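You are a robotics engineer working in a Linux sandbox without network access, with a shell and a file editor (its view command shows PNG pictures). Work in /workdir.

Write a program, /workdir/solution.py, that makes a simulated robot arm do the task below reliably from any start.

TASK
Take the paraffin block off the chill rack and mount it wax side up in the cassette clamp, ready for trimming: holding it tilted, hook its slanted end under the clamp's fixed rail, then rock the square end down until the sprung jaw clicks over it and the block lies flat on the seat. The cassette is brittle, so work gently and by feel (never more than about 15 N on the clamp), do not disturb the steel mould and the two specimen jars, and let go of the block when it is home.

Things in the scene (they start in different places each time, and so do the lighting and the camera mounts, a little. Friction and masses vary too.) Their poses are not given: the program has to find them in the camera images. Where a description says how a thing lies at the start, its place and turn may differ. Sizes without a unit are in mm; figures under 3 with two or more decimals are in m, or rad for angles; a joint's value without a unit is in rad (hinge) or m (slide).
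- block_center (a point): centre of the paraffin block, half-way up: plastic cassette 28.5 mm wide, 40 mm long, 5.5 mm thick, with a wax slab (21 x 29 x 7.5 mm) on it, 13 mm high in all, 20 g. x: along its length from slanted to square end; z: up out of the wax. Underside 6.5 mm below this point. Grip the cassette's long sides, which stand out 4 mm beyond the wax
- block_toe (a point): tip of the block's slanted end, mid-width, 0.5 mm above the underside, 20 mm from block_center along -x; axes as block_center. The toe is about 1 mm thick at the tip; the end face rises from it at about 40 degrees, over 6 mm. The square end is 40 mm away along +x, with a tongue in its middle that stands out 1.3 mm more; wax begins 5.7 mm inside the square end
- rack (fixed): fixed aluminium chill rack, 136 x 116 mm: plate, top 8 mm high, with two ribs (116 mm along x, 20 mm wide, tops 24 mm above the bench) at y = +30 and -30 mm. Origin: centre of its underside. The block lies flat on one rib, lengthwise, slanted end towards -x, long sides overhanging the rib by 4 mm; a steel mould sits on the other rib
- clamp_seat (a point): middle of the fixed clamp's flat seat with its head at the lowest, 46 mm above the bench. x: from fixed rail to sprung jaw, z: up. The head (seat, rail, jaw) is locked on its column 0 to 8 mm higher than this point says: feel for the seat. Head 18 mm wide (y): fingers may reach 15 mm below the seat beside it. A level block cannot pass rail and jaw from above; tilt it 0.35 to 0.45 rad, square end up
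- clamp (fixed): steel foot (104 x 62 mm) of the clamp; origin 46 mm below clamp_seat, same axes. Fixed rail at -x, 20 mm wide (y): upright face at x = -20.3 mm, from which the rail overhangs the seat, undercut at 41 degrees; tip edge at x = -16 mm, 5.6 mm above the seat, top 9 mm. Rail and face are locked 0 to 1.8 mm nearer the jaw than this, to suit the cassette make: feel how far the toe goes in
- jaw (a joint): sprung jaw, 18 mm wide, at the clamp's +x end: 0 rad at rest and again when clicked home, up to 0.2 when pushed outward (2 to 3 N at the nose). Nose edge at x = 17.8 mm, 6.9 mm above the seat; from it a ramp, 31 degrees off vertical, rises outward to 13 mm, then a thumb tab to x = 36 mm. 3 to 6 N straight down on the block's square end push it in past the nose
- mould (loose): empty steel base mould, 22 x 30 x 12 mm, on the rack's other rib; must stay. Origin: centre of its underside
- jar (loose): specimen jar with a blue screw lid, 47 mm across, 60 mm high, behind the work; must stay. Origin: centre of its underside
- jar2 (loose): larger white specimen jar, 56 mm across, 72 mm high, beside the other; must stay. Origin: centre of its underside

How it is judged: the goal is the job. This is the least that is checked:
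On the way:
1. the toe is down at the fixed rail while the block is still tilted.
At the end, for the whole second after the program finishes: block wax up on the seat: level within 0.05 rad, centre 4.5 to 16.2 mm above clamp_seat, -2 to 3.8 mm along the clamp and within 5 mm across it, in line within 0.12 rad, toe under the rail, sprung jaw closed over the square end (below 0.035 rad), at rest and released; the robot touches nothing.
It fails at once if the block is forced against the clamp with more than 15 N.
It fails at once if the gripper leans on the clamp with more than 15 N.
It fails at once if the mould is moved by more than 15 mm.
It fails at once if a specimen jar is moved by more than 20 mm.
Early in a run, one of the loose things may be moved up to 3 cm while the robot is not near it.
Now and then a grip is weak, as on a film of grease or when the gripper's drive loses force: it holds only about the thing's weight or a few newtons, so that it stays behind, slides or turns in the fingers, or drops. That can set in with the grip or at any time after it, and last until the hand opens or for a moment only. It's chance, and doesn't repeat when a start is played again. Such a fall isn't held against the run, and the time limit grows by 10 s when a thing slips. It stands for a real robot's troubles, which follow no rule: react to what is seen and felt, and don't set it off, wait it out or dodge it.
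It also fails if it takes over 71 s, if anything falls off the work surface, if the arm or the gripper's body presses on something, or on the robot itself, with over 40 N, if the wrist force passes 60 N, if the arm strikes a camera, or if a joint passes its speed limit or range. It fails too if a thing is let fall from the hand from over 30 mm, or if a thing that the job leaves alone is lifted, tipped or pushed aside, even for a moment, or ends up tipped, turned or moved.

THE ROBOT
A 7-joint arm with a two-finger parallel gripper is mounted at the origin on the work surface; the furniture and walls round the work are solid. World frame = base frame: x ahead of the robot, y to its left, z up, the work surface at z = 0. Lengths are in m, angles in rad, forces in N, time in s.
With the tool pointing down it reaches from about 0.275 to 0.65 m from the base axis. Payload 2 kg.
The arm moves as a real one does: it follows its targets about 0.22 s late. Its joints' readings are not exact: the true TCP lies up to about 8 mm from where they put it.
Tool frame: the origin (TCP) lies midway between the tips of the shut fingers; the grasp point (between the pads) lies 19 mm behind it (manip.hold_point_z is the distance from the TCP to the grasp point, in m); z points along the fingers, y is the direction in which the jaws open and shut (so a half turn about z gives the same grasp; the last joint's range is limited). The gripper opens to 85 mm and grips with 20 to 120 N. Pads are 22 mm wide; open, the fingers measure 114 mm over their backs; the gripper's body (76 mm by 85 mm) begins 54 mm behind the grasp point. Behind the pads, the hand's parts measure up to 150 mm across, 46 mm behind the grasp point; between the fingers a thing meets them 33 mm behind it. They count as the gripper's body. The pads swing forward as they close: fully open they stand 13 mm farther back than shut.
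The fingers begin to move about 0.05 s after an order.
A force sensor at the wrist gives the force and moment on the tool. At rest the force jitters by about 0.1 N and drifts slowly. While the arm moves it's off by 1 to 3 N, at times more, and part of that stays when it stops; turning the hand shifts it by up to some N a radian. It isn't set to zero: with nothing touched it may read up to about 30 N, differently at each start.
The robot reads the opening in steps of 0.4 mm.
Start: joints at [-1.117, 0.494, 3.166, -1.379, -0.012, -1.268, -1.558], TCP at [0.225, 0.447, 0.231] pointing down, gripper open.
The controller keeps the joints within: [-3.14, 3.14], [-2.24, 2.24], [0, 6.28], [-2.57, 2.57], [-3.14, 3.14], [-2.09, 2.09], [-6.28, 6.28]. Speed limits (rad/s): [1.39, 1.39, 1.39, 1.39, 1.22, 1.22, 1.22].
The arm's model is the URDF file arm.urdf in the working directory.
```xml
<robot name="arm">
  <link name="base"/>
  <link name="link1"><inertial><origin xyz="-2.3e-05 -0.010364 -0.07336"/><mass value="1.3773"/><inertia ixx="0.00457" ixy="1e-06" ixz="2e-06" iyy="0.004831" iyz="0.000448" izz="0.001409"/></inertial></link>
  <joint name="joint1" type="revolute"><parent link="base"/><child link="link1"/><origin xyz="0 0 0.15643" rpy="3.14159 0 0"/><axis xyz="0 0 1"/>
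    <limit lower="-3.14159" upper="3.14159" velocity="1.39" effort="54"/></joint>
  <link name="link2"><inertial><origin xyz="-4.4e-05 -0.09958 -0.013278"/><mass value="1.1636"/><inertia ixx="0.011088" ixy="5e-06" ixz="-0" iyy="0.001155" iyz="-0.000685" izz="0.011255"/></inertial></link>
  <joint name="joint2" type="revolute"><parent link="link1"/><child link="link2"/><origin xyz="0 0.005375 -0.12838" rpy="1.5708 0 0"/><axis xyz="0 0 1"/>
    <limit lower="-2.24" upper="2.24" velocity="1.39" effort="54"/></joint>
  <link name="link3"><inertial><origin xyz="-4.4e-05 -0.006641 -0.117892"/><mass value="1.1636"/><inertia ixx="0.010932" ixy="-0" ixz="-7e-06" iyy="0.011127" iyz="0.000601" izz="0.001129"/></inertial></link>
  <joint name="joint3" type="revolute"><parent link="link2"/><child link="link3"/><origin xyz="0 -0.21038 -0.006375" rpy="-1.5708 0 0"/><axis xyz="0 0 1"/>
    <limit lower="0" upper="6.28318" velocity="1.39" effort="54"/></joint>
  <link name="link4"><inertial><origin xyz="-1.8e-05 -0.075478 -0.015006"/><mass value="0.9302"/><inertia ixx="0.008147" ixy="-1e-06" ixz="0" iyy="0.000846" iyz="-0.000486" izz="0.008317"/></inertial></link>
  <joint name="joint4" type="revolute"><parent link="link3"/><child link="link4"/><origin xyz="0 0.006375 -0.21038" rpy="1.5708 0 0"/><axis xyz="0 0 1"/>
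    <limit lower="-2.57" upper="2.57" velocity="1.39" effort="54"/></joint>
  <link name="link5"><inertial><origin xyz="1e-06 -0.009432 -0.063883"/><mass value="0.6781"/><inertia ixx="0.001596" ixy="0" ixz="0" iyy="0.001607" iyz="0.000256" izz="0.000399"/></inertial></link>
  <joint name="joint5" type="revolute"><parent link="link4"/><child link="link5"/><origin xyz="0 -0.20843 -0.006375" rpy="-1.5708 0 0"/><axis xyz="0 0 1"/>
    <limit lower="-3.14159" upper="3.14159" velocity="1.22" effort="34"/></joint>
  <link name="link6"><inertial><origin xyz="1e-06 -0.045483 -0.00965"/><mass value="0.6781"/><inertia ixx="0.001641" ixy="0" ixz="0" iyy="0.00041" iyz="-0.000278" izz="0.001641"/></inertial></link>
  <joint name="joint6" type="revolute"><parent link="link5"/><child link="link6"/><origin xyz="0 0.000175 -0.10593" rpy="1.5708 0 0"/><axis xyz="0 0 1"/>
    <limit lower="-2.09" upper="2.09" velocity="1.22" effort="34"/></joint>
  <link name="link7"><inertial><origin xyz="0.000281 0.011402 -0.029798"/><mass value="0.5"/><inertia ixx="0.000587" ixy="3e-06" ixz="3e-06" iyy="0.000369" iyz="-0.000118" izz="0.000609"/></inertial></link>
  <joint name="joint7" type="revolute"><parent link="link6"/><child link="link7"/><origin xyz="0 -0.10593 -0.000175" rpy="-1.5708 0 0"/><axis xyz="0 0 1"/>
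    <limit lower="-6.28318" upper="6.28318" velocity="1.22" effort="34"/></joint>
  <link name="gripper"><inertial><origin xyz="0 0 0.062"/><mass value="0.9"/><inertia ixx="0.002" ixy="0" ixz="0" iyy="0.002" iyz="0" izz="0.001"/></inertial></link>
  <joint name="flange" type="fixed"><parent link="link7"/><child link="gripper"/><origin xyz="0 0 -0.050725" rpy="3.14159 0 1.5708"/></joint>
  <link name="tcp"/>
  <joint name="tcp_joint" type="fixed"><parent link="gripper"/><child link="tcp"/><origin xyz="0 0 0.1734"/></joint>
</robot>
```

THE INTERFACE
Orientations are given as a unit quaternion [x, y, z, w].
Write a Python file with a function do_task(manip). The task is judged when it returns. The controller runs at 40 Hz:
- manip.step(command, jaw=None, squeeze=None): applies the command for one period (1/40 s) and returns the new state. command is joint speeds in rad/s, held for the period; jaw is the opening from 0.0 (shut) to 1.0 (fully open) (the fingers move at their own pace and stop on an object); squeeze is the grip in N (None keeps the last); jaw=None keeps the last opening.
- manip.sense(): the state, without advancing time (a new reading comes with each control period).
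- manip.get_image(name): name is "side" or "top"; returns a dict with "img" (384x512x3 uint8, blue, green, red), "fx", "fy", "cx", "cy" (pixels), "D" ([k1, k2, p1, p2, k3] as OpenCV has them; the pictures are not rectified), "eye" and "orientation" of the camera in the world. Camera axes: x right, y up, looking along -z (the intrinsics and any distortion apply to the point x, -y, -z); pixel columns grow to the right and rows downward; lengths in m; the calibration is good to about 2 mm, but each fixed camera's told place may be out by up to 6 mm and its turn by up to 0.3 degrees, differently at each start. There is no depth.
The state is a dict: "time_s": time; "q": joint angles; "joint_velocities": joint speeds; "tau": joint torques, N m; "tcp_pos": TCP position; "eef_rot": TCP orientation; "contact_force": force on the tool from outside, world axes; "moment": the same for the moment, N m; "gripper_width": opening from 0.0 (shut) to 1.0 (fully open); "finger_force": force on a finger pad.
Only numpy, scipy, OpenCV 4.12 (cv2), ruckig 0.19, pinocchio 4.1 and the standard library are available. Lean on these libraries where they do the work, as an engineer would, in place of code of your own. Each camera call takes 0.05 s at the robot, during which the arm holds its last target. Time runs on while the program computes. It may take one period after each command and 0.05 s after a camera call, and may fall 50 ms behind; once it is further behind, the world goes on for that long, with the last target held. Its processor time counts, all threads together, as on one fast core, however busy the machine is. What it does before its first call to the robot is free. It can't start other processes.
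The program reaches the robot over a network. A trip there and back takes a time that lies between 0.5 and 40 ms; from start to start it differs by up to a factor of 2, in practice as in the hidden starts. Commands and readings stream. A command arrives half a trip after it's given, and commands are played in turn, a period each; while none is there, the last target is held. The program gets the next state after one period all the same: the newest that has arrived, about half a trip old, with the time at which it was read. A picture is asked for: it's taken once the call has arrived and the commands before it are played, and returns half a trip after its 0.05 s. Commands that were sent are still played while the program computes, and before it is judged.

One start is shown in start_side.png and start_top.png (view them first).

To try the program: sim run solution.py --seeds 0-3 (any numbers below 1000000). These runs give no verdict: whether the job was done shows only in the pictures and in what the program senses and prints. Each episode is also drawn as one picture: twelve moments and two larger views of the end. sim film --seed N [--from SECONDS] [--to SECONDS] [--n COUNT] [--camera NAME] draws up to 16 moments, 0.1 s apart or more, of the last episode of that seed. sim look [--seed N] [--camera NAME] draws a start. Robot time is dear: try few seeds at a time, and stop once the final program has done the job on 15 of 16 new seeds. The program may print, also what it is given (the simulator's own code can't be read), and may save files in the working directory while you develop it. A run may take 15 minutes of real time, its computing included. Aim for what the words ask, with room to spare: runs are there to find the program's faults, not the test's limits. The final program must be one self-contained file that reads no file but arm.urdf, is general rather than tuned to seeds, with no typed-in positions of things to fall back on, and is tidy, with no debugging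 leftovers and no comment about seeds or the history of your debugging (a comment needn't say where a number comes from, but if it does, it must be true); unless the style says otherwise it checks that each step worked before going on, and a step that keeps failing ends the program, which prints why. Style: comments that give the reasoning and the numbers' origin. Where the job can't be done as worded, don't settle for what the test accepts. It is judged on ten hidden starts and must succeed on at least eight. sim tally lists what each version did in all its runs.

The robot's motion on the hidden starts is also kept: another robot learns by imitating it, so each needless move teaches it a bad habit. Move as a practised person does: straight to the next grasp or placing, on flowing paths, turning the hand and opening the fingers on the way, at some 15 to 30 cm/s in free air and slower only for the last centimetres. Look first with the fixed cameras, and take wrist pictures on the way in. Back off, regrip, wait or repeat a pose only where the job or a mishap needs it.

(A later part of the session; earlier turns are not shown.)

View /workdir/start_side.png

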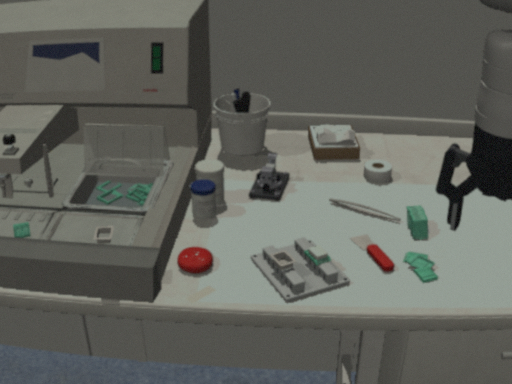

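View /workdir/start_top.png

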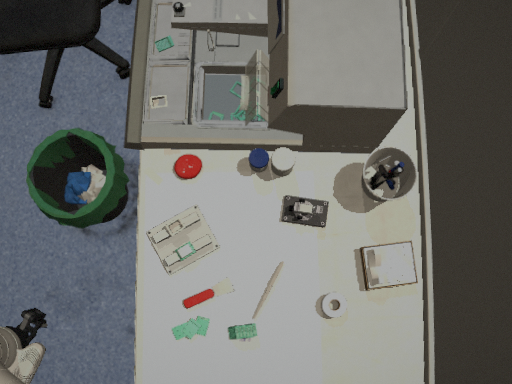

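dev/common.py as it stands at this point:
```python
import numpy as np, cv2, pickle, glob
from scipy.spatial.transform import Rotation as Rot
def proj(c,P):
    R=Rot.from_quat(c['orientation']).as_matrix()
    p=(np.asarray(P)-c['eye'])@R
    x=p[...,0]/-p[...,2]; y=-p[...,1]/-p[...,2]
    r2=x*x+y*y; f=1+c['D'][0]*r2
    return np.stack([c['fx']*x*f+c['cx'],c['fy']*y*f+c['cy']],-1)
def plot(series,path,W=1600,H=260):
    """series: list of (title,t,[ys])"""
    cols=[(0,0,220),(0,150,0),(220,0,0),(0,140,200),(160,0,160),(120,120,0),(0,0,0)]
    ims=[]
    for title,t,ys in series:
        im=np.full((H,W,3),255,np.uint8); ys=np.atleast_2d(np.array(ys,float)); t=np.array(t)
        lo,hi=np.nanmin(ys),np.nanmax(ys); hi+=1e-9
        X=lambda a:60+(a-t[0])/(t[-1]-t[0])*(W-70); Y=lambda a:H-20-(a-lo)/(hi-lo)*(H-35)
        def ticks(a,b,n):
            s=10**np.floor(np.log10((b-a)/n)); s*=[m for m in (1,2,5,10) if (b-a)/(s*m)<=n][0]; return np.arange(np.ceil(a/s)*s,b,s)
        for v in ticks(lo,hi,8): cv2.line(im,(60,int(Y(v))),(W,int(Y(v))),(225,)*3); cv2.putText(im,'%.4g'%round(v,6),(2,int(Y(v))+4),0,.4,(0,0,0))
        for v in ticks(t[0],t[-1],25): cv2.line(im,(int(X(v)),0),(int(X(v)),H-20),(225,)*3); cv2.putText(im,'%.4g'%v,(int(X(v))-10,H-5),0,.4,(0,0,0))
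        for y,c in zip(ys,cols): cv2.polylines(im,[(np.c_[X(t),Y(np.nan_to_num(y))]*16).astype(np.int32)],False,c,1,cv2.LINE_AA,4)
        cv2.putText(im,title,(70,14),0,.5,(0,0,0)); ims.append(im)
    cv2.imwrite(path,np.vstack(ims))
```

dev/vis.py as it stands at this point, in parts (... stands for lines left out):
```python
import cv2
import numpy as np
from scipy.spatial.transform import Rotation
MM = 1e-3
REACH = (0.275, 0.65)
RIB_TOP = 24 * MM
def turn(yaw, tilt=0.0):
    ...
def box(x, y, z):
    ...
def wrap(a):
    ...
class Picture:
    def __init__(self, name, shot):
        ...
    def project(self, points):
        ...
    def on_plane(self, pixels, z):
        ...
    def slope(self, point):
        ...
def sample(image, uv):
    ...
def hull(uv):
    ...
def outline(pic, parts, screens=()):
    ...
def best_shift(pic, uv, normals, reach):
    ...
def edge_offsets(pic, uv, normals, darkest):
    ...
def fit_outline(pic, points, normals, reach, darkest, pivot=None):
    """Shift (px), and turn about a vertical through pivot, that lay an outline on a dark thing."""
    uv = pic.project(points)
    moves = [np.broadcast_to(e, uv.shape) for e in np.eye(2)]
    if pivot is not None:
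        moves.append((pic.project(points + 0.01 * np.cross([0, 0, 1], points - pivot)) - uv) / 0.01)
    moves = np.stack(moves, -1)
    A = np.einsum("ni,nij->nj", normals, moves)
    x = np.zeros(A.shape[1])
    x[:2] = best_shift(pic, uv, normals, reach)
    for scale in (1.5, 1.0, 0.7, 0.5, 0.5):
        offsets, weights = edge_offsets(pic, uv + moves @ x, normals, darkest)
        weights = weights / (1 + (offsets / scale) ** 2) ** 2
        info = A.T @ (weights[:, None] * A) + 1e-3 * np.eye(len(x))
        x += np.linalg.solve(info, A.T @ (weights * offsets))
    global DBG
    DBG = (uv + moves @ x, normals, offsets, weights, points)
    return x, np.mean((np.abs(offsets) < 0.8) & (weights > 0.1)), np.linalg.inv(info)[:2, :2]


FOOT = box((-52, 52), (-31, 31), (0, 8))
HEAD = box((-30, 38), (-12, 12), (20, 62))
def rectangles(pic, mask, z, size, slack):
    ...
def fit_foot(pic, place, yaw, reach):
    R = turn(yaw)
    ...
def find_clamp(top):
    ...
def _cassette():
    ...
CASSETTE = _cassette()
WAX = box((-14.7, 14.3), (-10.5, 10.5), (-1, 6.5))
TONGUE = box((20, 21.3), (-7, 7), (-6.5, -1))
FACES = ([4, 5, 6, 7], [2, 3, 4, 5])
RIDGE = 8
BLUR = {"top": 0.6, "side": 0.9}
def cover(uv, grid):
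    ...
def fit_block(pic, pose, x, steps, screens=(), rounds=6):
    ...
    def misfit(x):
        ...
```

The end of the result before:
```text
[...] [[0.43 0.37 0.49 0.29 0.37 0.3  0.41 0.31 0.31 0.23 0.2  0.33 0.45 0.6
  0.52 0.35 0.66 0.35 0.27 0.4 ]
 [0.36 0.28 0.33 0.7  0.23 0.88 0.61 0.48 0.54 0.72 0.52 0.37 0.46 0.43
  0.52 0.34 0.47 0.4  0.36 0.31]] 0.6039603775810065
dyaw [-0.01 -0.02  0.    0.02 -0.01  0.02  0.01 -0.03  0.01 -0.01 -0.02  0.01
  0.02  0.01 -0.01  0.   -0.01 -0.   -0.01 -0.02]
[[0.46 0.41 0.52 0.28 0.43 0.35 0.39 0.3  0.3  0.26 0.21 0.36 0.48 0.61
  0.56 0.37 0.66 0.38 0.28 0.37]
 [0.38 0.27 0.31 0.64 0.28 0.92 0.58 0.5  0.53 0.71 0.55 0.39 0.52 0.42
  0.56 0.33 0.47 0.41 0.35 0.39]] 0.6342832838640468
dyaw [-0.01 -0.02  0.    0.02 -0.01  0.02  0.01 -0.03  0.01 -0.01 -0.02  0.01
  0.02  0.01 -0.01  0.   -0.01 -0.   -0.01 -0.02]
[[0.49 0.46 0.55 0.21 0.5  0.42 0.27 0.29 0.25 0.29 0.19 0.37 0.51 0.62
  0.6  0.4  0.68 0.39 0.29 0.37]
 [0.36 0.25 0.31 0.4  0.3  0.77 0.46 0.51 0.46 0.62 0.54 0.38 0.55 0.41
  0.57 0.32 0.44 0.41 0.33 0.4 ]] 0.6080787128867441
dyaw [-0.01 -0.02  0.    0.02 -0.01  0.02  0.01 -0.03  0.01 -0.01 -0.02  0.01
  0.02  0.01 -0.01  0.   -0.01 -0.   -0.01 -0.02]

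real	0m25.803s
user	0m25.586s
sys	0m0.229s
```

```bash
cd /workdir; cat > solution.py <<'E'
"""Mount a paraffin block in the cassette clamp."""
import cv2
import numpy as np
import pinocchio as pin
from ruckig import InputParameter, OutputParameter, Result, Ruckig, Synchronization
from scipy.spatial.transform import Rotation

MM = 1e-3
DT = 1 / 40
UP = np.array([0.0, 0.0, 1.0])
REACH = (0.275, 0.65)
JOINT_SPEED = np.array([1.39] * 4 + [1.22] * 3)
FULL_OPENING = 85 * MM
ROTOR_INERTIA = np.array([0.6] * 4 + [0.3] * 3)

WIDTH = 28.5 * MM
HALF_HEIGHT = 6.5 * MM
TOE = np.array([-20 * MM, 0, -HALF_HEIGHT])
RIB_TOP = 24 * MM
SEAT_LOWEST = 46 * MM
TILT = 0.44
OPENING = 47 * MM
SQUEEZE = 40.0


class Failure(Exception):
    pass


class Slip(Exception):
    pass


def turn(yaw, tilt=0.0):
    """Axes turned by yaw about the vertical, then tilted so that their +x rises."""
    c, s, ct, st = np.cos(yaw), np.sin(yaw), np.cos(tilt), np.sin(tilt)
    return np.array([[c * ct, -s, -c * st], [s * ct, c, -s * st], [st, 0.0, ct]])


def wrap(angle):
    return (angle + np.pi) % (2 * np.pi) - np.pi


def box(xs, ys, zs):
    return np.array([[x, y, z] for x in xs for y in ys for z in zs]) * MM


FOOT = box((-52, 52), (-31, 31), (0, 8))
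HEAD = box((-30, 38), (-12, 12), (20, 62))
CASSETTE = np.array([[x, y, z] for x, z in [(-20, -6.5), (-20, -5.5), (-14, -1), (20, -1), (20, -6.5)]
                     for y in (-14.25, 14.25)]) * MM
SLANT, RIM = slice(2, 6), slice(4, 8)
WAX = box((-14.7, 14.3), (-10.5, 10.5), (-1, 6.5))
TONGUE = box((20, 21.3), (-4, 4), (-6.5, -1))

HP = dict(pt=7, pw=11, ft=13, fw=7.5, fs=4, jr=6, jw=13.5, ky=18, kz=6.5, kr=6, sr=6, sw=19.5, cr=6, cw=7, palm=80, bw=28, by=20, jz=44.5, jy=0, ey=0, ez=0)


def finger_setback(opening):
    return 57.2 * MM - np.sqrt((57.5 * MM) ** 2 - (opening / 2 - 5.7 * MM) ** 2)


def hand_parts(opening):
    h = HP
    def link(a, b, radius, half_depth):
        ring = radius * np.exp(1j * np.pi / 4 * np.arange(8)) * (b - a) / abs(b - a)
        return np.array([[x, p.real, p.imag] for p in np.r_[a + ring, b + ring] for x in (-half_depth, half_depth)]) * MM

    face, tip = opening / 2 / MM, finger_setback(opening) / MM
    root = 13.2 + 101.7j
    joint = face + 7.5 + h['jy'] + (tip + h['jz']) * 1j
    heel = joint + h['ky'] + h['kz'] * 1j
    knuckle = heel + root - joint + h['ey'] + h['ez'] * 1j
    finger = [box((-h['pw'], h['pw']), (face, face + h['pt']), (tip, tip + 37.5)),
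              box((-h['fw'], h['fw']), (face + 6, face + h['ft']), (tip + h['fs'], tip + 42)),
              link(joint, heel, h['jr'], h['jw']), link(root, joint, h['sr'], h['sw']), link(heel, knuckle, h['cr'], h['cw'])]
    body = [box((-38, 38), (-62, 62), (100, 170)), box((-30, 30), (-40, 40), (h['palm'], 100))]
    return finger + [part * [1, -1, 1] for part in finger], body


class Camera:
    def __init__(self, name, shot):
        self.name = name
        self.eye = np.array(shot["eye"], float)
        self.axes = Rotation.from_quat(shot["orientation"]).as_matrix() * [1, -1, -1]
        self.K = np.array([[shot["fx"], 0, shot["cx"]], [0, shot["fy"], shot["cy"]], [0, 0, 1]])
        self.D = np.array(shot["D"], float)

    def project(self, points):
        local = (np.reshape(points, (-1, 3)) - self.eye) @ self.axes
        return cv2.projectPoints(local, np.zeros(3), np.zeros(3), self.K, self.D)[0][:, 0]

    def on_plane(self, pixels, z):
        flat = cv2.undistortPoints(np.reshape(pixels, (-1, 1, 2)).astype(float), self.K, self.D)[:, 0]
        rays = np.c_[flat, np.ones(len(flat))] @ self.axes.T
        return self.eye + rays * ((z - self.eye[2]) / rays[:, 2:])

    def slope(self, point):
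        uv = self.project(point + np.vstack([np.zeros(3), np.eye(3) * MM]))
        return (uv[1:] - uv[0]).T / MM


class Picture:
    def __init__(self, camera, image, state):
        self.camera, self.q = camera, state["q"]
        self.opening = state["gripper_width"] * FULL_OPENING
        bgr = image.astype(np.float32)
        self.grey = cv2.cvtColor(bgr, cv2.COLOR_BGR2GRAY)
        coarse = bgr[::6, ::6].reshape(-1, 3)
        white = np.median(coarse[coarse[:, 1] > np.percentile(coarse[:, 1], 65)], axis=0)
        self.white = white.mean()
        self.green = cv2.transform(bgr, (np.array([-0.3, 1, -0.7]) / white)[None])


def sample(image, uv):
    uv = uv.astype(np.float32)
    return cv2.remap(image, uv[..., 0], uv[..., 1], cv2.INTER_LINEAR, borderMode=cv2.BORDER_REPLICATE)


def hull(uv):
    index = cv2.convexHull(uv.astype(np.float32), returnPoints=False)[:, 0]
    edge = uv[np.r_[index[1:], index[0]]] - uv[index]
    normal = edge[:, ::-1] * [1, -1] / (np.hypot(*edge.T)[:, None] + 1e-9)
    return index, normal, np.sum(normal * uv[index], axis=1)


def outline(pic, parts, screens):
    hulls, points, normals = [], [], []
    for k, part in enumerate([*parts, *screens]):
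        uv = pic.camera.project(part)
        index, normal, offset = hull(uv)
        hulls.append((normal, offset))
        if k < len(parts):
            after = np.r_[index[1:], index[0]]
            ends = np.cumsum(np.hypot(*(uv[after] - uv[index]).T))
            along = np.interp(np.arange(0.5, ends[-1]), np.r_[0, ends], np.arange(len(index) + 1))
            i = along.astype(int)
            share = (along - i)[:, None]
            points.append(part[index[i]] * (1 - share) + part[after[i]] * share)
            normals.append(normal[i])
    points, normals = np.vstack(points), np.vstack(normals)
    uv = pic.camera.project(points)
    free = np.all((uv > 6) & (uv < np.array(pic.grey.shape[::-1]) - 7), axis=1)
    for normal, offset in hulls:
        for out in (0.3, 2.5):
            free &= (normal @ (uv + out * normals).T - offset[:, None]).max(axis=0) > 0
    return points[free], normals[free]


def edge_offsets(pic, uv, normals, darkest):
    steps = np.arange(-3.5, 3.6, 0.5)
    profile = sample(pic.grey, uv[:, None] + steps[:, None] * normals[:, None])
    rise = profile[:, 3:] - profile[:, :-3]
    k = np.clip(np.argmax(rise, axis=1), 1, rise.shape[1] - 2)
    rows = np.arange(len(uv))
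    before, peak, after = (rise[rows, k + i] for i in (-1, 0, 1))
    offsets = steps[k] + 0.75 + 0.25 * (before - after) / np.minimum(before - 2 * peak + after, -1e-3)
    valid = (peak >= np.maximum(before, after)) & (profile[rows, k - 1] < darkest * pic.white)
    return offsets * valid, np.clip(peak / (0.2 * pic.white), 0, 1) * valid


def fit_outline(pic, points, normals, reach, darkest, pivot=None):
    uv = pic.camera.project(points)
    moves = [np.broadcast_to(unit, uv.shape) for unit in np.eye(2)]
    if pivot is not None:
        moves.append((pic.camera.project(points + 0.01 * np.cross(UP, points - pivot)) - uv) / 0.01)
    moves = np.stack(moves, -1)
    A = np.einsum("ni,nij->nj", normals, moves)

    steps = np.arange(-reach, reach + 1)
    shifts = np.stack(np.meshgrid(steps, steps), -1).reshape(-1, 1, 2)
    inner, outer = (sample(pic.grey, (uv + side * normals)[::2] + shifts) + 5 for side in (-1.3, 1.3))
    x = np.zeros(A.shape[1])
    x[:2] = shifts[np.argmax(np.clip(np.log(outer / inner), -0.2, 0.7).sum(axis=1)), 0]

    for scale in (1.5, 1.0, 0.7, 0.7, 0.7):
        offsets, weights = edge_offsets(pic, uv + moves @ x, normals, darkest)
        weights = weights / (1 + (offsets / scale) ** 2) ** 2
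        x += np.linalg.solve(A.T @ (weights[:, None] * A) + 0.1 * np.eye(len(x)), A.T @ (weights * offsets))
    global DBG
    DBG = (uv + moves @ x, normals, offsets, weights, points)
    return x, weights > 0.1


def rectangles(pic, mask, z, size, slack):
    for contour in cv2.findContours(mask.astype(np.uint8), cv2.RETR_LIST, cv2.CHAIN_APPROX_SIMPLE)[0]:
        if cv2.contourArea(contour, oriented=True) > -60:
            continue
        corners = pic.camera.on_plane(cv2.convexHull(contour), z)[:, :2] / MM
        centre, sides, angle = cv2.minAreaRect(corners.astype(np.float32))
        if REACH[0] < np.hypot(*centre) * MM < REACH[1] and np.abs(np.sort(sides)[::-1] - size).max() < slack:
            yield np.array([*centre, 0]) * MM, np.radians(angle) + (np.pi / 2 if sides[1] > sides[0] else 0)


def fit_foot(pic, place, yaw, reach):
    axes = turn(yaw)
    points, normals = outline(pic, [FOOT @ axes.T + place], [HEAD @ axes.T + place])
    x, found = fit_outline(pic, points, normals, reach, 0.8, pivot=place)
    return pic.camera.project(place)[0] + x[:2], yaw + x[2], found.mean()


def find_clamp(top):
    fits = []
    for level in (0.6, 0.7, 0.5, 0.8, 0.4):
        fits += [fit_foot(top, *guess, 2) for guess in rectangles(top, top.grey < level * top.white, 4 * MM, (104, 62), 12)]
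        if any(support > 0.85 for _, _, support in fits):
            break
    pixel, yaw, support = max(fits, key=lambda fit: fit[2], default=(None, None, 0))
    if support < 0.5:
        raise Failure("the top camera does not show the clamp's foot")
    place = top.camera.on_plane(pixel, 0.0)[0]
    tab = box((26, 29, 32), (-4, 0, 4), (61,))
    ends = [sample(top.grey, top.camera.project(tab @ turn(a).T + place)[None]).mean() for a in (yaw, yaw + np.pi)]
    return place, wrap(yaw + np.pi * np.argmax(ends))


def cover(uv, grid):
    _, normal, offset = hull(uv)
    return np.clip(0.5 - (normal @ grid - offset[:, None]).max(axis=0), 0, 1)


class BlockView:
    def __init__(self, pic, near, screens=()):
        self.camera = pic.camera
        half, self.blur = (14, 0.46) if pic.camera.name == "top" else (19, 0.7)
        self.size = 2 * half + 1
        u, v = np.round(pic.camera.project(near)[0])
        self.seen = cv2.getRectSubPix(pic.green, (self.size, self.size), (u, v)).ravel()
        self.grid = np.mgrid[v - half:v + half + 1, u - half:u + half + 1][::-1].reshape(2, -1)
        self.clear = np.ones(len(self.seen))
        for screen in screens:
            self.clear *= 1 - cover(pic.camera.project(screen), self.grid)

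    def misfit(self, centre, axes):
        cassette, wax, tongue = np.split(
            self.camera.project(np.vstack([CASSETTE, WAX, TONGUE]) @ axes.T + centre), [10, 18])
        wax = self.clear * cover(wax, self.grid)
        shown = self.clear - wax
        green = np.minimum(1, cover(cassette, self.grid) + cover(tongue, self.grid))
        layers = np.stack([green * shown, cover(cassette[RIM], self.grid) * shown,
                           cover(cassette[SLANT], self.grid) * shown, wax], -1)
        layers = cv2.GaussianBlur(layers.reshape(self.size, self.size, -1), (5, 5), self.blur)
        A = np.c_[layers.reshape(len(wax), -1), np.ones(len(wax))]
        gain = np.linalg.solve(A.T @ A + np.diag([1e-3, 5, 5, 1, 0]), A.T @ self.seen)
        if gain[0] < 0.02:
            gain = np.r_[0, 0, 0, 0, self.seen.mean()]
        self.model = A @ gain
        return (self.seen - self.model) / (self.seen.std() * self.size)


def fit_block(views, pose, x, steps, rounds=5):
    def misfit(x):
        return np.concatenate([view.misfit(*pose(x)) for view in views])

    x, steps = np.array(x, float), np.array(steps)
    r = misfit(x)
    for _ in range(rounds):
        J = np.stack([(misfit(x + 0.2 * step) - r) / 0.2 for step in np.diag(steps)], -1)
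        move = np.clip(-np.linalg.solve(J.T @ J + 1e-3 * np.eye(len(x)), J.T @ r), -1.5, 1.5)
        x = x + move * steps
        r = misfit(x)
        if np.abs(move).max() < 0.1:
            break
    return x, r @ r / len(views)


def lying_at(z):
    return lambda x: (np.array([x[0], x[1], z]), turn(x[2]))


LYING_STEPS = (2 * MM, 2 * MM, 0.12)


def find_block(top, z):
    mask = cv2.morphologyEx((top.green > 0.07).astype(np.uint8), cv2.MORPH_CLOSE, np.ones((3, 3)))
    fits = [fit_block([BlockView(top, place + z * UP)], lying_at(z), [*place[:2], yaw], LYING_STEPS)
            for place, yaw in rectangles(top, mask, z, (40, 28.5), 9)]
    x, misfit = min(fits, key=lambda fit: fit[1], default=(None, 1))
    return x if misfit < 0.35 else None


class Kinematics:
    def __init__(self):
        self.model = pin.buildModelFromUrdf("arm.urdf")
        self.data = self.model.createData()
        self.tcp = self.model.getFrameId("tcp")

    def pose(self, q):
        pin.framesForwardKinematics(self.model, self.data, q)
        placement = self.data.oMf[self.tcp]
        return placement.translation.copy(), placement.rotation * [1, -1, -1]

    def jacobian(self, q):
        return pin.computeFrameJacobian(self.model, self.data, q, self.tcp, pin.LOCAL_WORLD_ALIGNED)

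    def solve(self, q, place, axes):
        for _ in range(3):
            p, R = self.pose(q)
            J = self.jacobian(q)
            q = q + J.T @ np.linalg.solve(J @ J.T + 1e-6 * np.eye(6), np.r_[place - p, pin.log3(axes @ R.T)])
        return q

    def outside_wrench(self, before, after):
        q, v, tau = ((before[k] + after[k]) / 2 for k in ("q", "joint_velocities", "tau"))
        a = (after["joint_velocities"] - before["joint_velocities"]) / (after["time_s"] - before["time_s"])
        needed = pin.rnea(self.model, self.data, q, v, a) + ROTOR_INERTIA * a
        return np.linalg.lstsq(self.jacobian(q).T, needed - tau, rcond=None)[0]


class Survey:
    CAMERA = {"top": 0, "side": 6}
    JOINTS, CLAMP, BLOCK = slice(12, 19), slice(19, 21), slice(21, 23)

    def __init__(self, kin):
        self.kin, self.cameras = kin, {}
        self.joint_error, self.clamp, self.block = np.zeros(7), np.zeros(3), np.zeros(3)
        self.cov = np.diag(np.array(([3.5 * MM] * 3 + [0.003] * 3) * 2 + [0.004] * 7 + [0.05] * 4) ** 2)

    def picture(self, name, shot, state):
        if name not in self.cameras:
            self.cameras[name] = Camera(name, shot)
        return Picture(self.cameras[name], shot["img"], state)

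    def update(self, camera, point, pixel, columns, motion, noise):
        """Take in that `point`, which moves by `motion` with the states in `columns`, was seen at `pixel`."""
        moves = np.zeros((3, len(self.cov)))
        k = self.CAMERA[camera.name]
        moves[:, k:k + 6] = np.hstack([-np.eye(3), pin.skew(point - camera.eye)])
        moves[:, columns] = motion
        H = camera.slope(point) @ moves
        surprise = pixel - camera.project(point)[0]
        spread = H @ self.cov @ H.T + noise ** 2 * np.eye(2)
        print('  see', camera.name, columns.start, surprise.round(2), np.sqrt(np.diag(spread)).round(2))
        if surprise @ np.linalg.solve(spread, surprise) > 25:
            return False
        gain = self.cov @ H.T @ np.linalg.inv(spread)
        self.cov = self.cov - gain @ H @ self.cov
        step = gain @ surprise
        for name, k in self.CAMERA.items():
            self.cameras[name].eye += step[k:k + 3]
            self.cameras[name].axes = pin.exp3(step[k + 3:k + 6]) @ self.cameras[name].axes
        self.joint_error += step[self.JOINTS]
        self.clamp[:2] += step[self.CLAMP]
        self.block[:2] += step[self.BLOCK]
        return True

    def see_clamp(self, pic, pixel):
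        return self.update(pic.camera, self.clamp.copy(), pixel, self.CLAMP, np.eye(3, 2), 0.25)

    def see_block(self, pic, pixel):
        return self.update(pic.camera, self.block.copy(), pixel, self.BLOCK, np.eye(3, 2), 0.3)

    def put_block(self, centre):
        self.block = np.array(centre)
        self.cov[self.BLOCK] = self.cov[:, self.BLOCK] = 0
        self.cov[self.BLOCK, self.BLOCK] = 0.05 ** 2 * np.eye(2)

    def hand_in(self, pic):
        place, axes = self.kin.pose(pic.q + self.joint_error)
        return [[part @ axes.T + place for part in group] for group in hand_parts(pic.opening)]

    def see_hand(self, pic, reach, noise, screens=()):
        fingers, body = self.hand_in(pic)
        points, normals = outline(pic, fingers, [*body, *screens])
        if len(points) < 30:
            return False
        shift, found = fit_outline(pic, points, normals, reach, 0.55)
        if found.sum() < 25:
            return False
        point, q = points[found].mean(axis=0), pic.q + self.joint_error
        J = self.kin.jacobian(q)
        motion = J[:3] - pin.skew(point - self.kin.pose(q)[0]) @ J[3:]
        return self.update(pic.camera, point, pic.camera.project(point)[0] + shift, self.JOINTS, motion, noise)


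class Arm:
    def __init__(self, manip, kin, survey):
        self.manip, self.kin, self.survey = manip, kin, survey
        self.planner, self.plan, self.next = Ruckig(5, DT), InputParameter(5), OutputParameter(5)
        self.plan.synchronization = Synchronization.Phase
        self.state = manip.sense()
        self.q = self.state["q"].copy()
        self.trim = np.zeros(7)
        self.flip = np.ones(3)
        place, axes = kin.pose(self.q)
        self.rest_at(np.r_[place, np.arctan2(axes[1, 0], axes[0, 0]), np.arcsin(axes[2, 0])])
        self.jaw, self.holding = None, False
        self.wrench, self.tare = np.zeros(6), np.zeros(6)

    def rest_at(self, pose):
        self.pose = pose
        self.plan.current_position = self.plan.target_position = list(pose)
        self.plan.current_velocity = self.plan.current_acceleration = [0.0] * 5
        self.moving = False

    @property
    def opening(self):
        return self.state["gripper_width"] * FULL_OPENING

    def hand(self, q=None):
        place, axes = self.kin.pose((self.state["q"] if q is None else q) + self.survey.joint_error)
        return place, axes * self.flip

    def joint_turn(self, place, yaw):
        return yaw - self.pose[3] - wrap(np.arctan2(place[1], place[0]) - np.arctan2(self.pose[1], self.pose[0]))

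    def face(self, place, yaw):
        if abs(wrap(self.joint_turn(place, yaw))) > np.pi / 2:
            self.flip = self.flip * [-1, -1, 1]
            self.rest_at(self.pose * [1, 1, 1, 1, -1] + [0, 0, 0, np.pi, 0])

    def aim(self, place, yaw, tilt, speed):
        wrist = wrap(self.joint_turn(place, yaw))
        yaw += wrist - self.joint_turn(place, yaw)
        self.plan.target_position = [*place, yaw, tilt]
        way = np.abs(place - self.pose[:3])
        self.plan.max_velocity = [speed * max(way.max() / (np.linalg.norm(way) + 1e-9), 0.6)] * 3 + [1.2, 0.5]
        self.plan.max_acceleration = [0.6] * 3 + [2.5, 1.2]
        self.plan.max_jerk = [3.0] * 3 + [12.0, 6.0]
        self.plan.minimum_duration = abs(wrist) / 0.7
        self.moving = True

    def to_go(self):
        return np.linalg.norm(np.array(self.plan.target_position[:3]) - self.pose[:3])

    def step(self):
        if self.moving:
            self.moving = self.planner.update(self.plan, self.next) == Result.Working
            self.next.pass_to_input(self.plan)
            self.pose = np.array(self.next.new_position)
        trim = self.trim + 0.2 * (self.survey.joint_error - self.trim)
        goal = self.kin.solve(self.q + self.trim, self.pose[:3], turn(*self.pose[3:]) * self.flip) - trim
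        self.trim = trim
        speeds = (goal - self.q) / DT
        speeds /= max(1.0, np.abs(speeds / JOINT_SPEED).max() / 0.88)
        self.q = self.q + speeds * DT
        before, self.state = self.state, self.manip.step(speeds, jaw=self.jaw, squeeze=SQUEEZE)
        if 0 < self.state["time_s"] - before["time_s"] < 1.5 * DT:
            self.wrench += 0.6 * (self.kin.outside_wrench(before, self.state) - self.tare - self.wrench)
        if self.holding and abs(self.opening - WIDTH) > 3 * MM:
            self.holding = False
            raise Slip("the block left the fingers")

    def run(self, until=None):
        while self.moving and not (until and until()):
            self.step()

    def settle(self, within):
        for _ in range(40):
            if not self.moving and np.linalg.norm(self.hand()[0] - self.pose[:3]) < within:
                return
            self.step()

    def look(self, name):
        shot = self.manip.get_image(name)
        self.state = self.manip.sense()
        return self.survey.picture(name, shot, self.state)

    def zero_force(self):
        self.tare, self.wrench = self.tare + self.wrench, np.zeros(6)


class Job:
    def __init__(self, manip):
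        self.kin = Kinematics()
        self.survey = Survey(self.kin)
        self.arm = Arm(manip, self.kin, self.survey)

    def first_look(self):
        survey = self.survey
        top, side = self.arm.look("top"), self.arm.look("side")
        survey.clamp, self.clamp_yaw = find_clamp(top)
        z = RIB_TOP + HALF_HEIGHT
        x = find_block(top, z)
        if x is None:
            raise Failure("the top camera does not show the block")
        survey.put_block([*x[:2], z])
        survey.see_clamp(top, top.camera.project(survey.clamp)[0])
        survey.see_block(top, top.camera.project(survey.block)[0])
        pixel, _, support = fit_foot(side, survey.clamp, self.clamp_yaw, 13)
        if support > 0.35:
            survey.see_clamp(side, pixel)
        ends = []
        for yaw in (x[2], x[2] + np.pi):
            fits = [fit_block([BlockView(pic, survey.block)], lying_at(z), [*survey.block[:2], yaw], LYING_STEPS)
                    for pic in (top, side)]
            ends.append((fits[0][1] * fits[1][1], fits[0][0], fits[1][0]))
        print('ends', [round(float(e[0]), 4) for e in ends])
        _, from_top, from_side = min(ends, key=lambda end: end[0])
        self.block_yaw = wrap((from_top[2] + from_side[2]) / 2)
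        survey.see_block(side, side.camera.project([*from_side[:2], z])[0])
        for pic in (top, side):
            survey.see_hand(pic, 9, 0.7)
        print('block', survey.block, self.block_yaw, 'clamp', survey.clamp, self.clamp_yaw)

    def pick(self):
        arm, survey = self.arm, self.survey
        yaw, lean = self.block_yaw, -0.15
        grasp = lambda: survey.block - (HALF_HEIGHT + 7 * MM) * UP - turn(yaw)[:, 0] * 1.5 * MM
        arm.face(survey.block, yaw)
        arm.jaw = OPENING / FULL_OPENING
        arm.aim(grasp() + 75 * MM * UP, yaw, lean, 0.28)
        for d in (0.33, 0.22, 0.12):
            arm.run(lambda: arm.to_go() < d)
            survey.see_hand(arm.look("top"), 4, 30)
            arm.step()
            survey.see_hand(arm.look("side"), 4, 30)
        arm.run(lambda: arm.to_go() < 25 * MM)
        arm.aim(grasp() + 40 * MM * UP, yaw, lean, 0.15)
        arm.run()
        for k in range(3):
            side = arm.look("side")
            survey.see_hand(side, 4, 0.5 if k == 2 else 30)
            for _ in range(6): arm.step()
        arm.look("top")
        arm.aim(grasp(), yaw, lean, 0.08)
        arm.run()
        arm.settle(1.5 * MM)
        arm.jaw = 0.0
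        for _ in range(24):
            arm.step()
        arm.look("side")
        print('width', arm.opening, arm.state['finger_force'])
        place, axes = arm.hand()
        self.in_hand = axes.T @ (survey.block - place) * [1, 0, 1]
        self.pitch = -lean
        arm.holding = True

    def toe_in_hand(self):
        return self.in_hand + turn(0, self.pitch) @ TOE

    def aim_toe(self, x, z, speed):
        toe = self.survey.clamp + turn(self.clamp_yaw) @ [x, 0, SEAT_LOWEST + z]
        lean = TILT - self.pitch
        self.arm.aim(toe - turn(self.clamp_yaw, lean) @ self.toe_in_hand(), self.clamp_yaw, lean, speed)

    def carry(self):
        arm = self.arm
        arm.aim(np.r_[arm.pose[:2], 95 * MM], *arm.pose[3:], 0.2)
        arm.run(lambda: arm.to_go() < 40 * MM)
        self.aim_toe(-9 * MM, 48 * MM, 0.25)
        arm.run(lambda: arm.to_go() < 30 * MM)
        self.aim_toe(-9 * MM, 25 * MM, 0.1)
        arm.run()
        arm.settle(0.5 * MM)
        side = arm.look("side")
        place, axes = arm.hand()
        block = (np.vstack([CASSETTE, WAX]) @ turn(0, self.pitch).T + self.in_hand) @ axes.T + place
        self.survey.see_hand(side, 4, 0.5, [block])
        arm.look("top")
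        self.aim_toe(-9 * MM, 11 * MM, 0.05)
        arm.run()
        arm.settle(1 * MM)

    def force(self):
        return self.arm.wrench[:3] @ turn(self.clamp_yaw)

    def toe(self):
        place, axes = self.arm.hand()
        return (place + axes @ self.toe_in_hand() - self.survey.clamp) @ turn(self.clamp_yaw) - SEAT_LOWEST * UP

    def nudge(self, velocity, rock=0.0):
        arm, offset = self.arm, self.toe_in_hand()
        toe = arm.pose[:3] + turn(*arm.pose[3:]) @ offset + turn(self.clamp_yaw) @ velocity * DT
        yaw, lean = arm.pose[3], arm.pose[4] - rock * DT
        arm.rest_at(np.r_[toe - turn(yaw, lean) @ offset, yaw, lean])
        arm.step()

    def comply(self, want, rock=0.0, slide=None):
        velocity = np.clip((self.force() - want) * [2.0, 1.0, 1.3] * MM, -6 * MM, 6 * MM)
        if slide is not None:
            velocity[0] = slide
        self.nudge(velocity, rock)

    def insert(self):
        arm = self.arm
        for _ in range(4):
            self.nudge(-5 * MM * UP)
        arm.zero_force()
        while self.force()[2] < 0.7:
            self.nudge(-5 * MM * UP)
            if self.toe()[2] < -5 * MM:
                raise Failure("no seat")
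        print('seat', arm.state['time_s'], self.toe() / MM)
        self.nudge(0.5 * MM * UP / DT)
        while self.force()[0] < 2.2:
            self.comply([0, 0, 1.5], slide=-6 * MM)
            if self.toe()[0] < -26 * MM:
                raise Failure("no rail")
        print('rail', arm.state['time_s'], self.toe() / MM)
        arm.look("side")
        rate = 0
        while (tilt := arm.pose[4] + self.pitch) > 0.001:
            rate = min(rate + 0.6 * DT, 0.2, np.sqrt(2 * 0.4 * tilt))
            self.comply([np.interp(tilt, [0.24, 0.3], [0.5, 2]), 0, np.interp(tilt, [0.24, 0.3], [4.5, 1.5])], rate)
        for _ in range(20):
            self.comply([0.5, 0, 4.5])
        print('home', arm.state['time_s'], self.toe() / MM)
        arm.look("side")
        for _ in range(10):
            self.comply([0, 0, 0.5])

    def release(self):
        arm = self.arm
        arm.holding, arm.jaw = False, 42 * MM / FULL_OPENING
        for _ in range(12):
            arm.step()
        arm.aim(arm.pose[:3] + 55 * MM * UP, *arm.pose[3:], 0.15)
        arm.run()
        arm.settle(2 * MM)
        arm.look("side")


def do_task(manip):
    job = Job(manip)
    job.first_look()
    job.pick()
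    job.carry()
    job.insert()
    job.release()
E
cat > dev/tail.py <<'E'


import pickle as _pk, traceback as _tb, sys as _sys, time as _time
_do = do_task
class _Spy:
    def __init__(s, m): s.m=m; s.log=[]; s.pics=[]; s.hold_point_z=m.hold_point_z; s.job=None
    def sense(s): return s.m.sense()
    def step(s, c, **k):
        r=s.m.step(c, **k); f=_sys._getframe(1); names=[]
        while f is not None and len(names)<8:
            o=f.f_locals.get('self')
            if isinstance(o, Job): s.job=o; names.append(f.f_code.co_name)
            f=f.f_back
        j=s.job; e=dict(r, cmd=np.array(c), where=names, pose=j.arm.pose.copy(), w=j.arm.wrench.copy(), jaw=k.get('jaw'))
        try: e['toe']=j.toe(); e['f']=j.force(); e['cy']=j.clamp_yaw; e['hand']=j.arm.hand(r['q']); e['pitch']=j.pitch; e['toff']=j.toe_in_hand()
        except Exception: pass
        s.log.append(e); return r
    def get_image(s, n):
        a=s.m.sense(); r=s.m.get_image(n); s.pics.append(dict(name=n, shot=r, before=a, s=s.m.sense(), i=len(s.log), where=_sys._getframe(2).f_code.co_name)); return r
def do_task(manip):
    spy=_Spy(manip)
    try: _do(spy)
    except Exception: _tb.print_exc(file=_sys.stdout)
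    tag='%.4f_%.4f'%tuple(spy.pics[0]['shot']['eye'][:2]); print('TAG',tag)
    sv=spy.job.survey if spy.job else None
    _pk.dump(dict(log=spy.log,pics=spy.pics,clamp=sv and sv.clamp,je=sv and sv.joint_error,cams=sv and {n:(c.eye,c.axes) for n,c in sv.cameras.items()}),open('data/r_%s.pkl'%tag,'wb'))
E
cat > dev/run.sh <<'E'
#!/bin/bash
# runs solution.py with a logging wrapper; names the logs by seed
cd /workdir; cat solution.py dev/tail.py > dev/logged.py
sim run dev/logged.py --seeds $1 > dev/out.txt; cat dev/out.txt | grep -v "${2:-^$}"
awk '/^seed [0-9]+:/{s=$2; sub(":","",s)} /TAG/{print "mv data/r_"$2".pkl data/run_"s".pkl"}' dev/out.txt | sh
E
chmod +x dev/run.sh; dev/run.sh 0-1
```

```text
seed 0: ran (17.63 s)
  peaks (forces smoothed over 0.04 s; joint_speed as a share of its limit): {'wrist_N': 5.41, 'joint_speed': 0.84}
  printed:
      see top 19 [0. 0.] [21.14 21.01]
      see top 21 [0. 0.] [21.89 21.84]
      see side 19 [2.13 3.61] [3.97 3.14]
    ends [0.0055, 0.0026]
      see side 21 [0.76 0.09] [0.89 0.68]
      see top 12 [-1.3  -4.39] [2.53 2.34]
      see side 12 [-0.4  -0.02] [1.79 2.32]
    block [0.43453832 0.12807392 0.0305    ] -1.5591615891503832 clamp [ 0.50585391 -0.11246365  0.        ] -1.3905233857571258
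      see side 12 [5.83 1.16] [30.01 30.01]
      see side 12 [6.07 1.46] [30.01 30.01]
      see side 12 [5.42 0.44] [30.02 30.01]
      see side 12 [ 2.26 -1.57] [30.04 30.01]
      see side 12 [ 2.23 -0.68] [30.04 30.01]
      see side 12 [ 2.21 -0.44] [1.55 0.86]
    width 0.02736024590163934 39.507542346837
      see side 12 [1.1  0.08] [0.89 0.76]
    seat 10.0833 [-9.00263374 -0.05199365  4.24014741]
    rail 11.6333 [-15.39998848   0.02124172   4.28099595]
    home 14.7083 [-17.7658907   -0.06202553   3.39910198]
    TAG 0.3107_0.0343
seed 1: ran (17.83 s)
  peaks (forces smoothed over 0.04 s; joint_speed as a share of its limit): {'wrist_N': 5.16, 'joint_speed': 0.55}
  printed:
      see top 19 [0. 0.] [21.2  21.04]
      see top 21 [0. 0.] [21.73 21.55]
      see side 19 [-0.96 -3.13] [3.93 3.12]
    ends [0.0126, 0.0042]
      see side 21 [-0.07  0.37] [0.91 0.69]
      see top 12 [-2.12 -1.91] [2.49 2.34]
      see side 12 [-1.71  0.57] [1.84 2.31]
    block [0.51445945 0.13893215 0.0305    ] -0.507864020338328 clamp [ 0.51498212 -0.12878028  0.        ] -1.6444395457922765
      see side 12 [6.02 3.42] [30.01 30.01]
      see side 12 [6.6  2.29] [30.01 30.01]
      see side 12 [3.31 2.6 ] [30.02 30.01]
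      see side 12 [ 1.79 -0.97] [30.04 30.01]
      see side 12 [ 1.87 -0.21] [30.04 30.01]
      see side 12 [ 1.87 -0.16] [1.56 0.98]
    width 0.02736024590163934 39.46772949071601
      see side 12 [ 1.1  -1.33] [0.85 0.78]
    seat 10.0333 [-8.99143561 -0.02051827  5.03705199]
    rail 11.8333 [-16.86617252  -0.07074531   5.08787946]
    home 14.9083 [-19.70335317   0.07968998   5.31819684]
    TAG 0.3105_0.0236
seed 0 drawn, picture: /workdir/pics/film_24_0.png
seed 1 drawn, picture: /workdir/pics/film_24_1.png
2 run
```

```bash
cd /workdir; cat > dev/pl.py <<'E'
import sys; sys.path.insert(0,'dev'); sys.path.insert(0,'.')
from common import *
from solution import turn
d=pickle.load(open(f'data/run_{sys.argv[1]}.pkl','rb')); L=[l for l in d['log'] if 'toe' in l]
a=float(sys.argv[2]) if len(sys.argv)>2 else min(l['time_s'] for l in L if 'insert' in l['where'])-.5
b=float(sys.argv[3]) if len(sys.argv)>3 else max(l['time_s'] for l in L if 'insert' in l['where'])+.7
L=[l for l in L if a<l['time_s']<b]; g=lambda k:np.array([l[k] for l in L]); t=g('time_s')
C=turn(L[0]['cy']); Fw=(g('contact_force')-L[min(18,len(L)-1)]['contact_force'])@C
Mt=np.array([(l['w'][3:]-np.cross(l['hand'][1]@l['toff'],l['w'][:3]))@C for l in L])
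tilt=np.array([np.arcsin(l['hand'][1][2,0])+l['pitch'] for l in L])
plot([('toe x+15,y,z',t,(g('toe')*1e3+[15,0,0]).clip(-15,15).T),('tilt',t,[tilt]),('F torque-based',t,g('f').T),('F wrist',t,Fw.T),('M about toe',t,Mt.T),('width-28, fingerforce/20',t,[g('gripper_width')*85-28,g('finger_force')/20])],'pics/a.png',H=210)
E
python3 dev/pl.py 0
```

View /workdir/pics/a.png

View /workdir/pics/film_24_0.png

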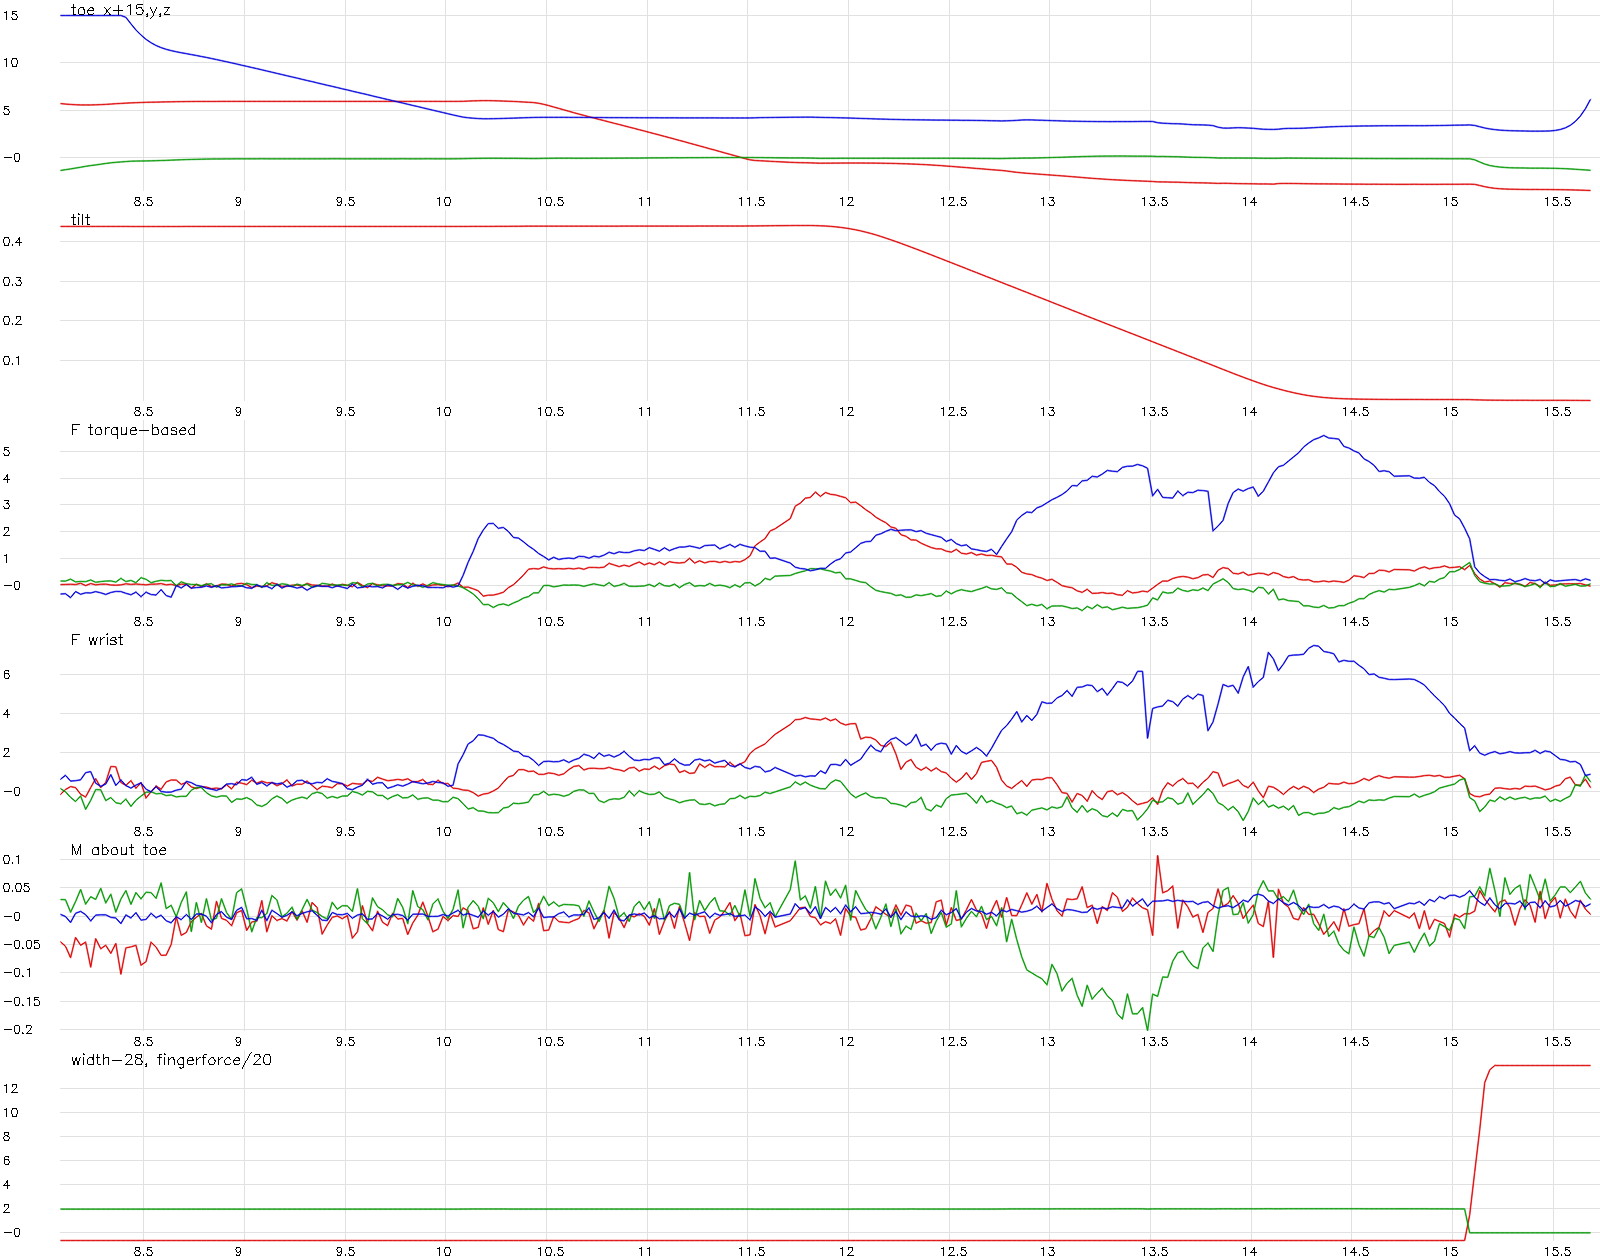

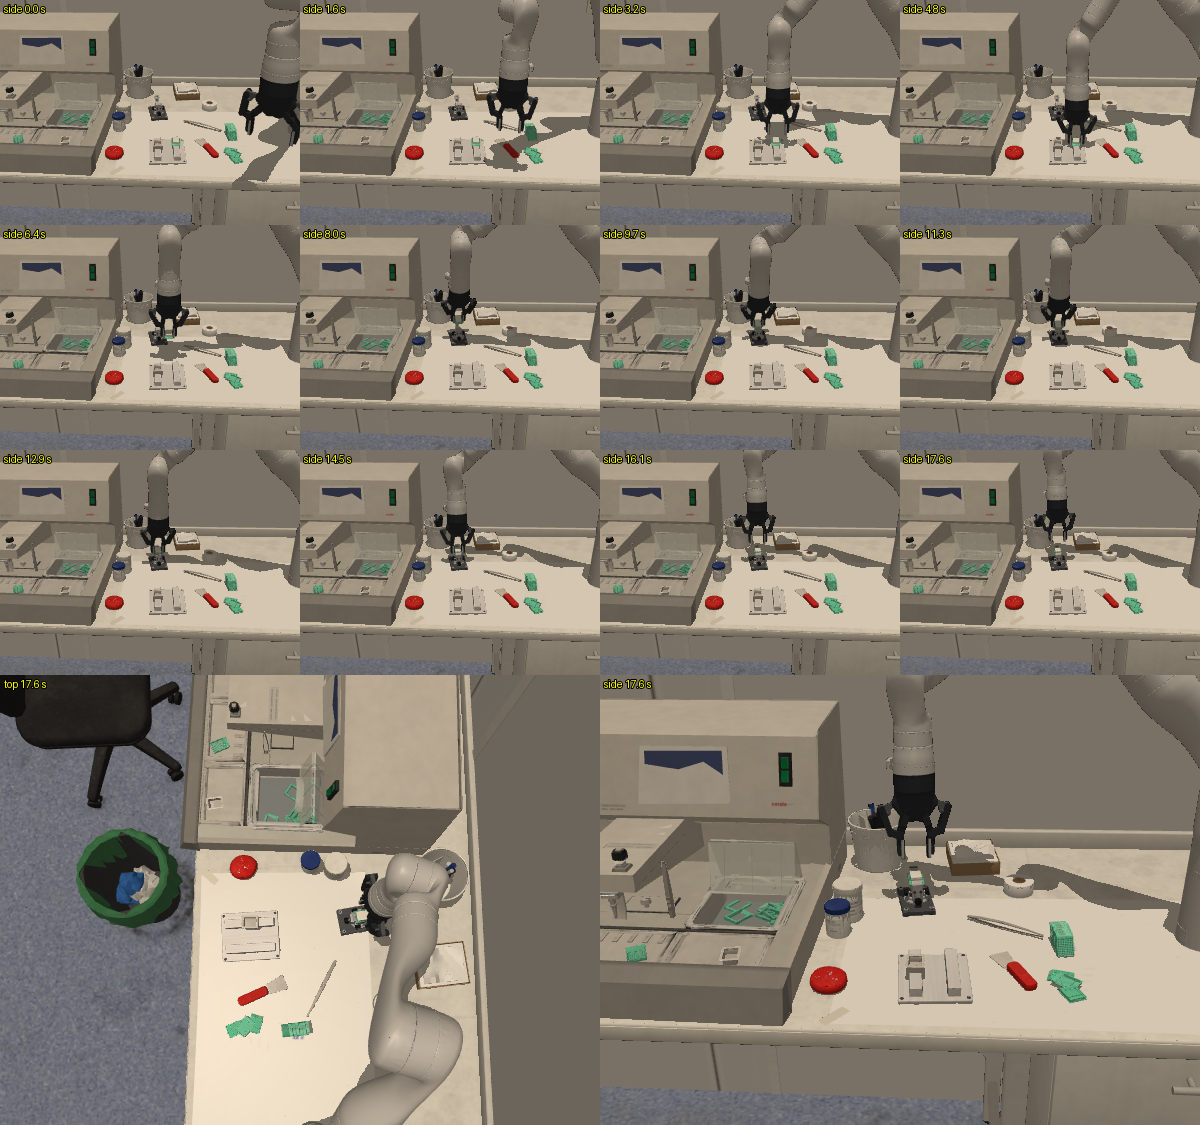

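```bash
cd /workdir; dev/run.sh 2-7 " see "
```

```text
seed 2: ran (17.26 s)
  peaks (forces smoothed over 0.04 s; joint_speed as a share of its limit): {'wrist_N': 5.03, 'joint_speed': 0.84}
  printed:
    ends [0.0079, 0.0055]
    block [0.47116219 0.16733539 0.0305    ] -1.4396469235339477 clamp [ 0.50190381 -0.12164611  0.        ] -1.9267994515704885
    width 0.02736024590163934 39.47413868154399
    seat 9.3833 [-8.98020309 -0.04178331  8.12740024]
    rail 11.2583 [-17.34944982  -0.11915396   8.14989337]
    home 14.3333 [-20.06470107  -0.22750475   7.19071047]
    TAG 0.2968_0.0161
seed 3: ran (17.72 s)
  peaks (forces smoothed over 0.04 s; joint_speed as a share of its limit): {'wrist_N': 5.1, 'joint_speed': 0.8}
  printed:
    ends [0.0071, 0.0026]
    block [0.52181613 0.18711761 0.0305    ] -1.376132004247248 clamp [ 0.54589362 -0.14025506  0.        ] -1.2287443097140844
    width 0.02736024590163934 39.4405533245299
    seat 10.1333 [-9.00778718 -0.05401645  5.24850718]
    rail 11.7083 [-1.56342264e+01 -3.35033652e-03  5.29219559e+00]
    home 14.7833 [-18.23751294  -0.12708313   3.94681845]
    TAG 0.3120_0.0157
seed 4: ran (18.12 s)
  peaks (forces smoothed over 0.04 s; joint_speed as a share of its limit): {'wrist_N': 5.3, 'joint_speed': 0.42}
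  printed:
    ends [0.0124, 0.0065]
    block [0.47145775 0.19660216 0.0305    ] -0.44270965412556507 clamp [ 0.49294375 -0.10856089  0.        ] -1.5753577825528469
    width 0.02736024590163934 39.46745998458937
    seat 10.3583 [-8.99883679 -0.03126636  3.63379544]
    rail 12.1083 [-1.66310639e+01  1.44132831e-02  3.67934102e+00]
    home 15.1833 [-19.57762944   0.21041978   3.7636016 ]
    TAG 0.3127_0.0218
seed 5: ran (17.53 s, 0.05 s of it while the program computed)
  peaks (forces smoothed over 0.04 s; joint_speed as a share of its limit): {'wrist_N': 4.87, 'joint_speed': 0.82}
  printed:
    ends [0.0055, 0.0023]
    block [0.48256479 0.11484712 0.0305    ] -1.386119118071548 clamp [ 0.49728619 -0.16728092  0.        ] -1.937433470860105
    width 0.02736024590163934 39.478081500856206
    seat 9.7083 [-8.98865461 -0.05281126  7.35165954]
    rail 11.5333 [-16.91826031   0.07419854   7.39295301]
    home 14.6083 [-20.35494967   0.23662083   6.74510368]
    TAG 0.2871_0.0220
seed 6: ran (18.23 s)
  peaks (forces smoothed over 0.04 s; joint_speed as a share of its limit): {'wrist_N': 4.88, 'joint_speed': 0.43}
  printed:
    ends [0.0063, 0.0029]
    block [0.43812322 0.13018047 0.0305    ] -1.0379485561285478 clamp [ 0.54084739 -0.12670346  0.        ] -1.704198531841394
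    width 0.02736024590163934 39.50470288633369
    seat 10.2583 [-8.98163982 -0.04390051  5.89898338]
    rail 12.2333 [-17.70411728  -0.12657422   5.9687475 ]
    home 15.3083 [-2.00099950e+01  4.94865978e-03  5.10763173e+00]
    TAG 0.2949_0.0033
seed 7: ran (17.38 s)
  peaks (forces smoothed over 0.04 s; joint_speed as a share of its limit): {'wrist_N': 7.66, 'joint_speed': 0.82}
  printed:
    ends [0.0083, 0.0045]
    block [0.4713104  0.15196459 0.0305    ] -1.4240542260241895 clamp [ 0.55085727 -0.14635455  0.        ] -1.4651853507412635
    width 0.028070901639344264 13.389774636598304
    seat 9.7333 [-8.69823016 -0.0536436   7.05149512]
    rail 11.3833 [-15.82972001   0.22671215   6.61103527]
    home 14.4583 [-18.60422283   0.10795953   7.49590768]
    TAG 0.3118_0.0325
seed 2 drawn, picture: /workdir/pics/film_30_2.png
seed 3 drawn, picture: /workdir/pics/film_30_3.png
seed 4 drawn, picture: /workdir/pics/film_30_4.png
seed 5 drawn, picture: /workdir/pics/film_30_5.png
seed 6 drawn, picture: /workdir/pics/film_30_6.png
seed 7 drawn, picture: /workdir/pics/film_30_7.png
6 run
```

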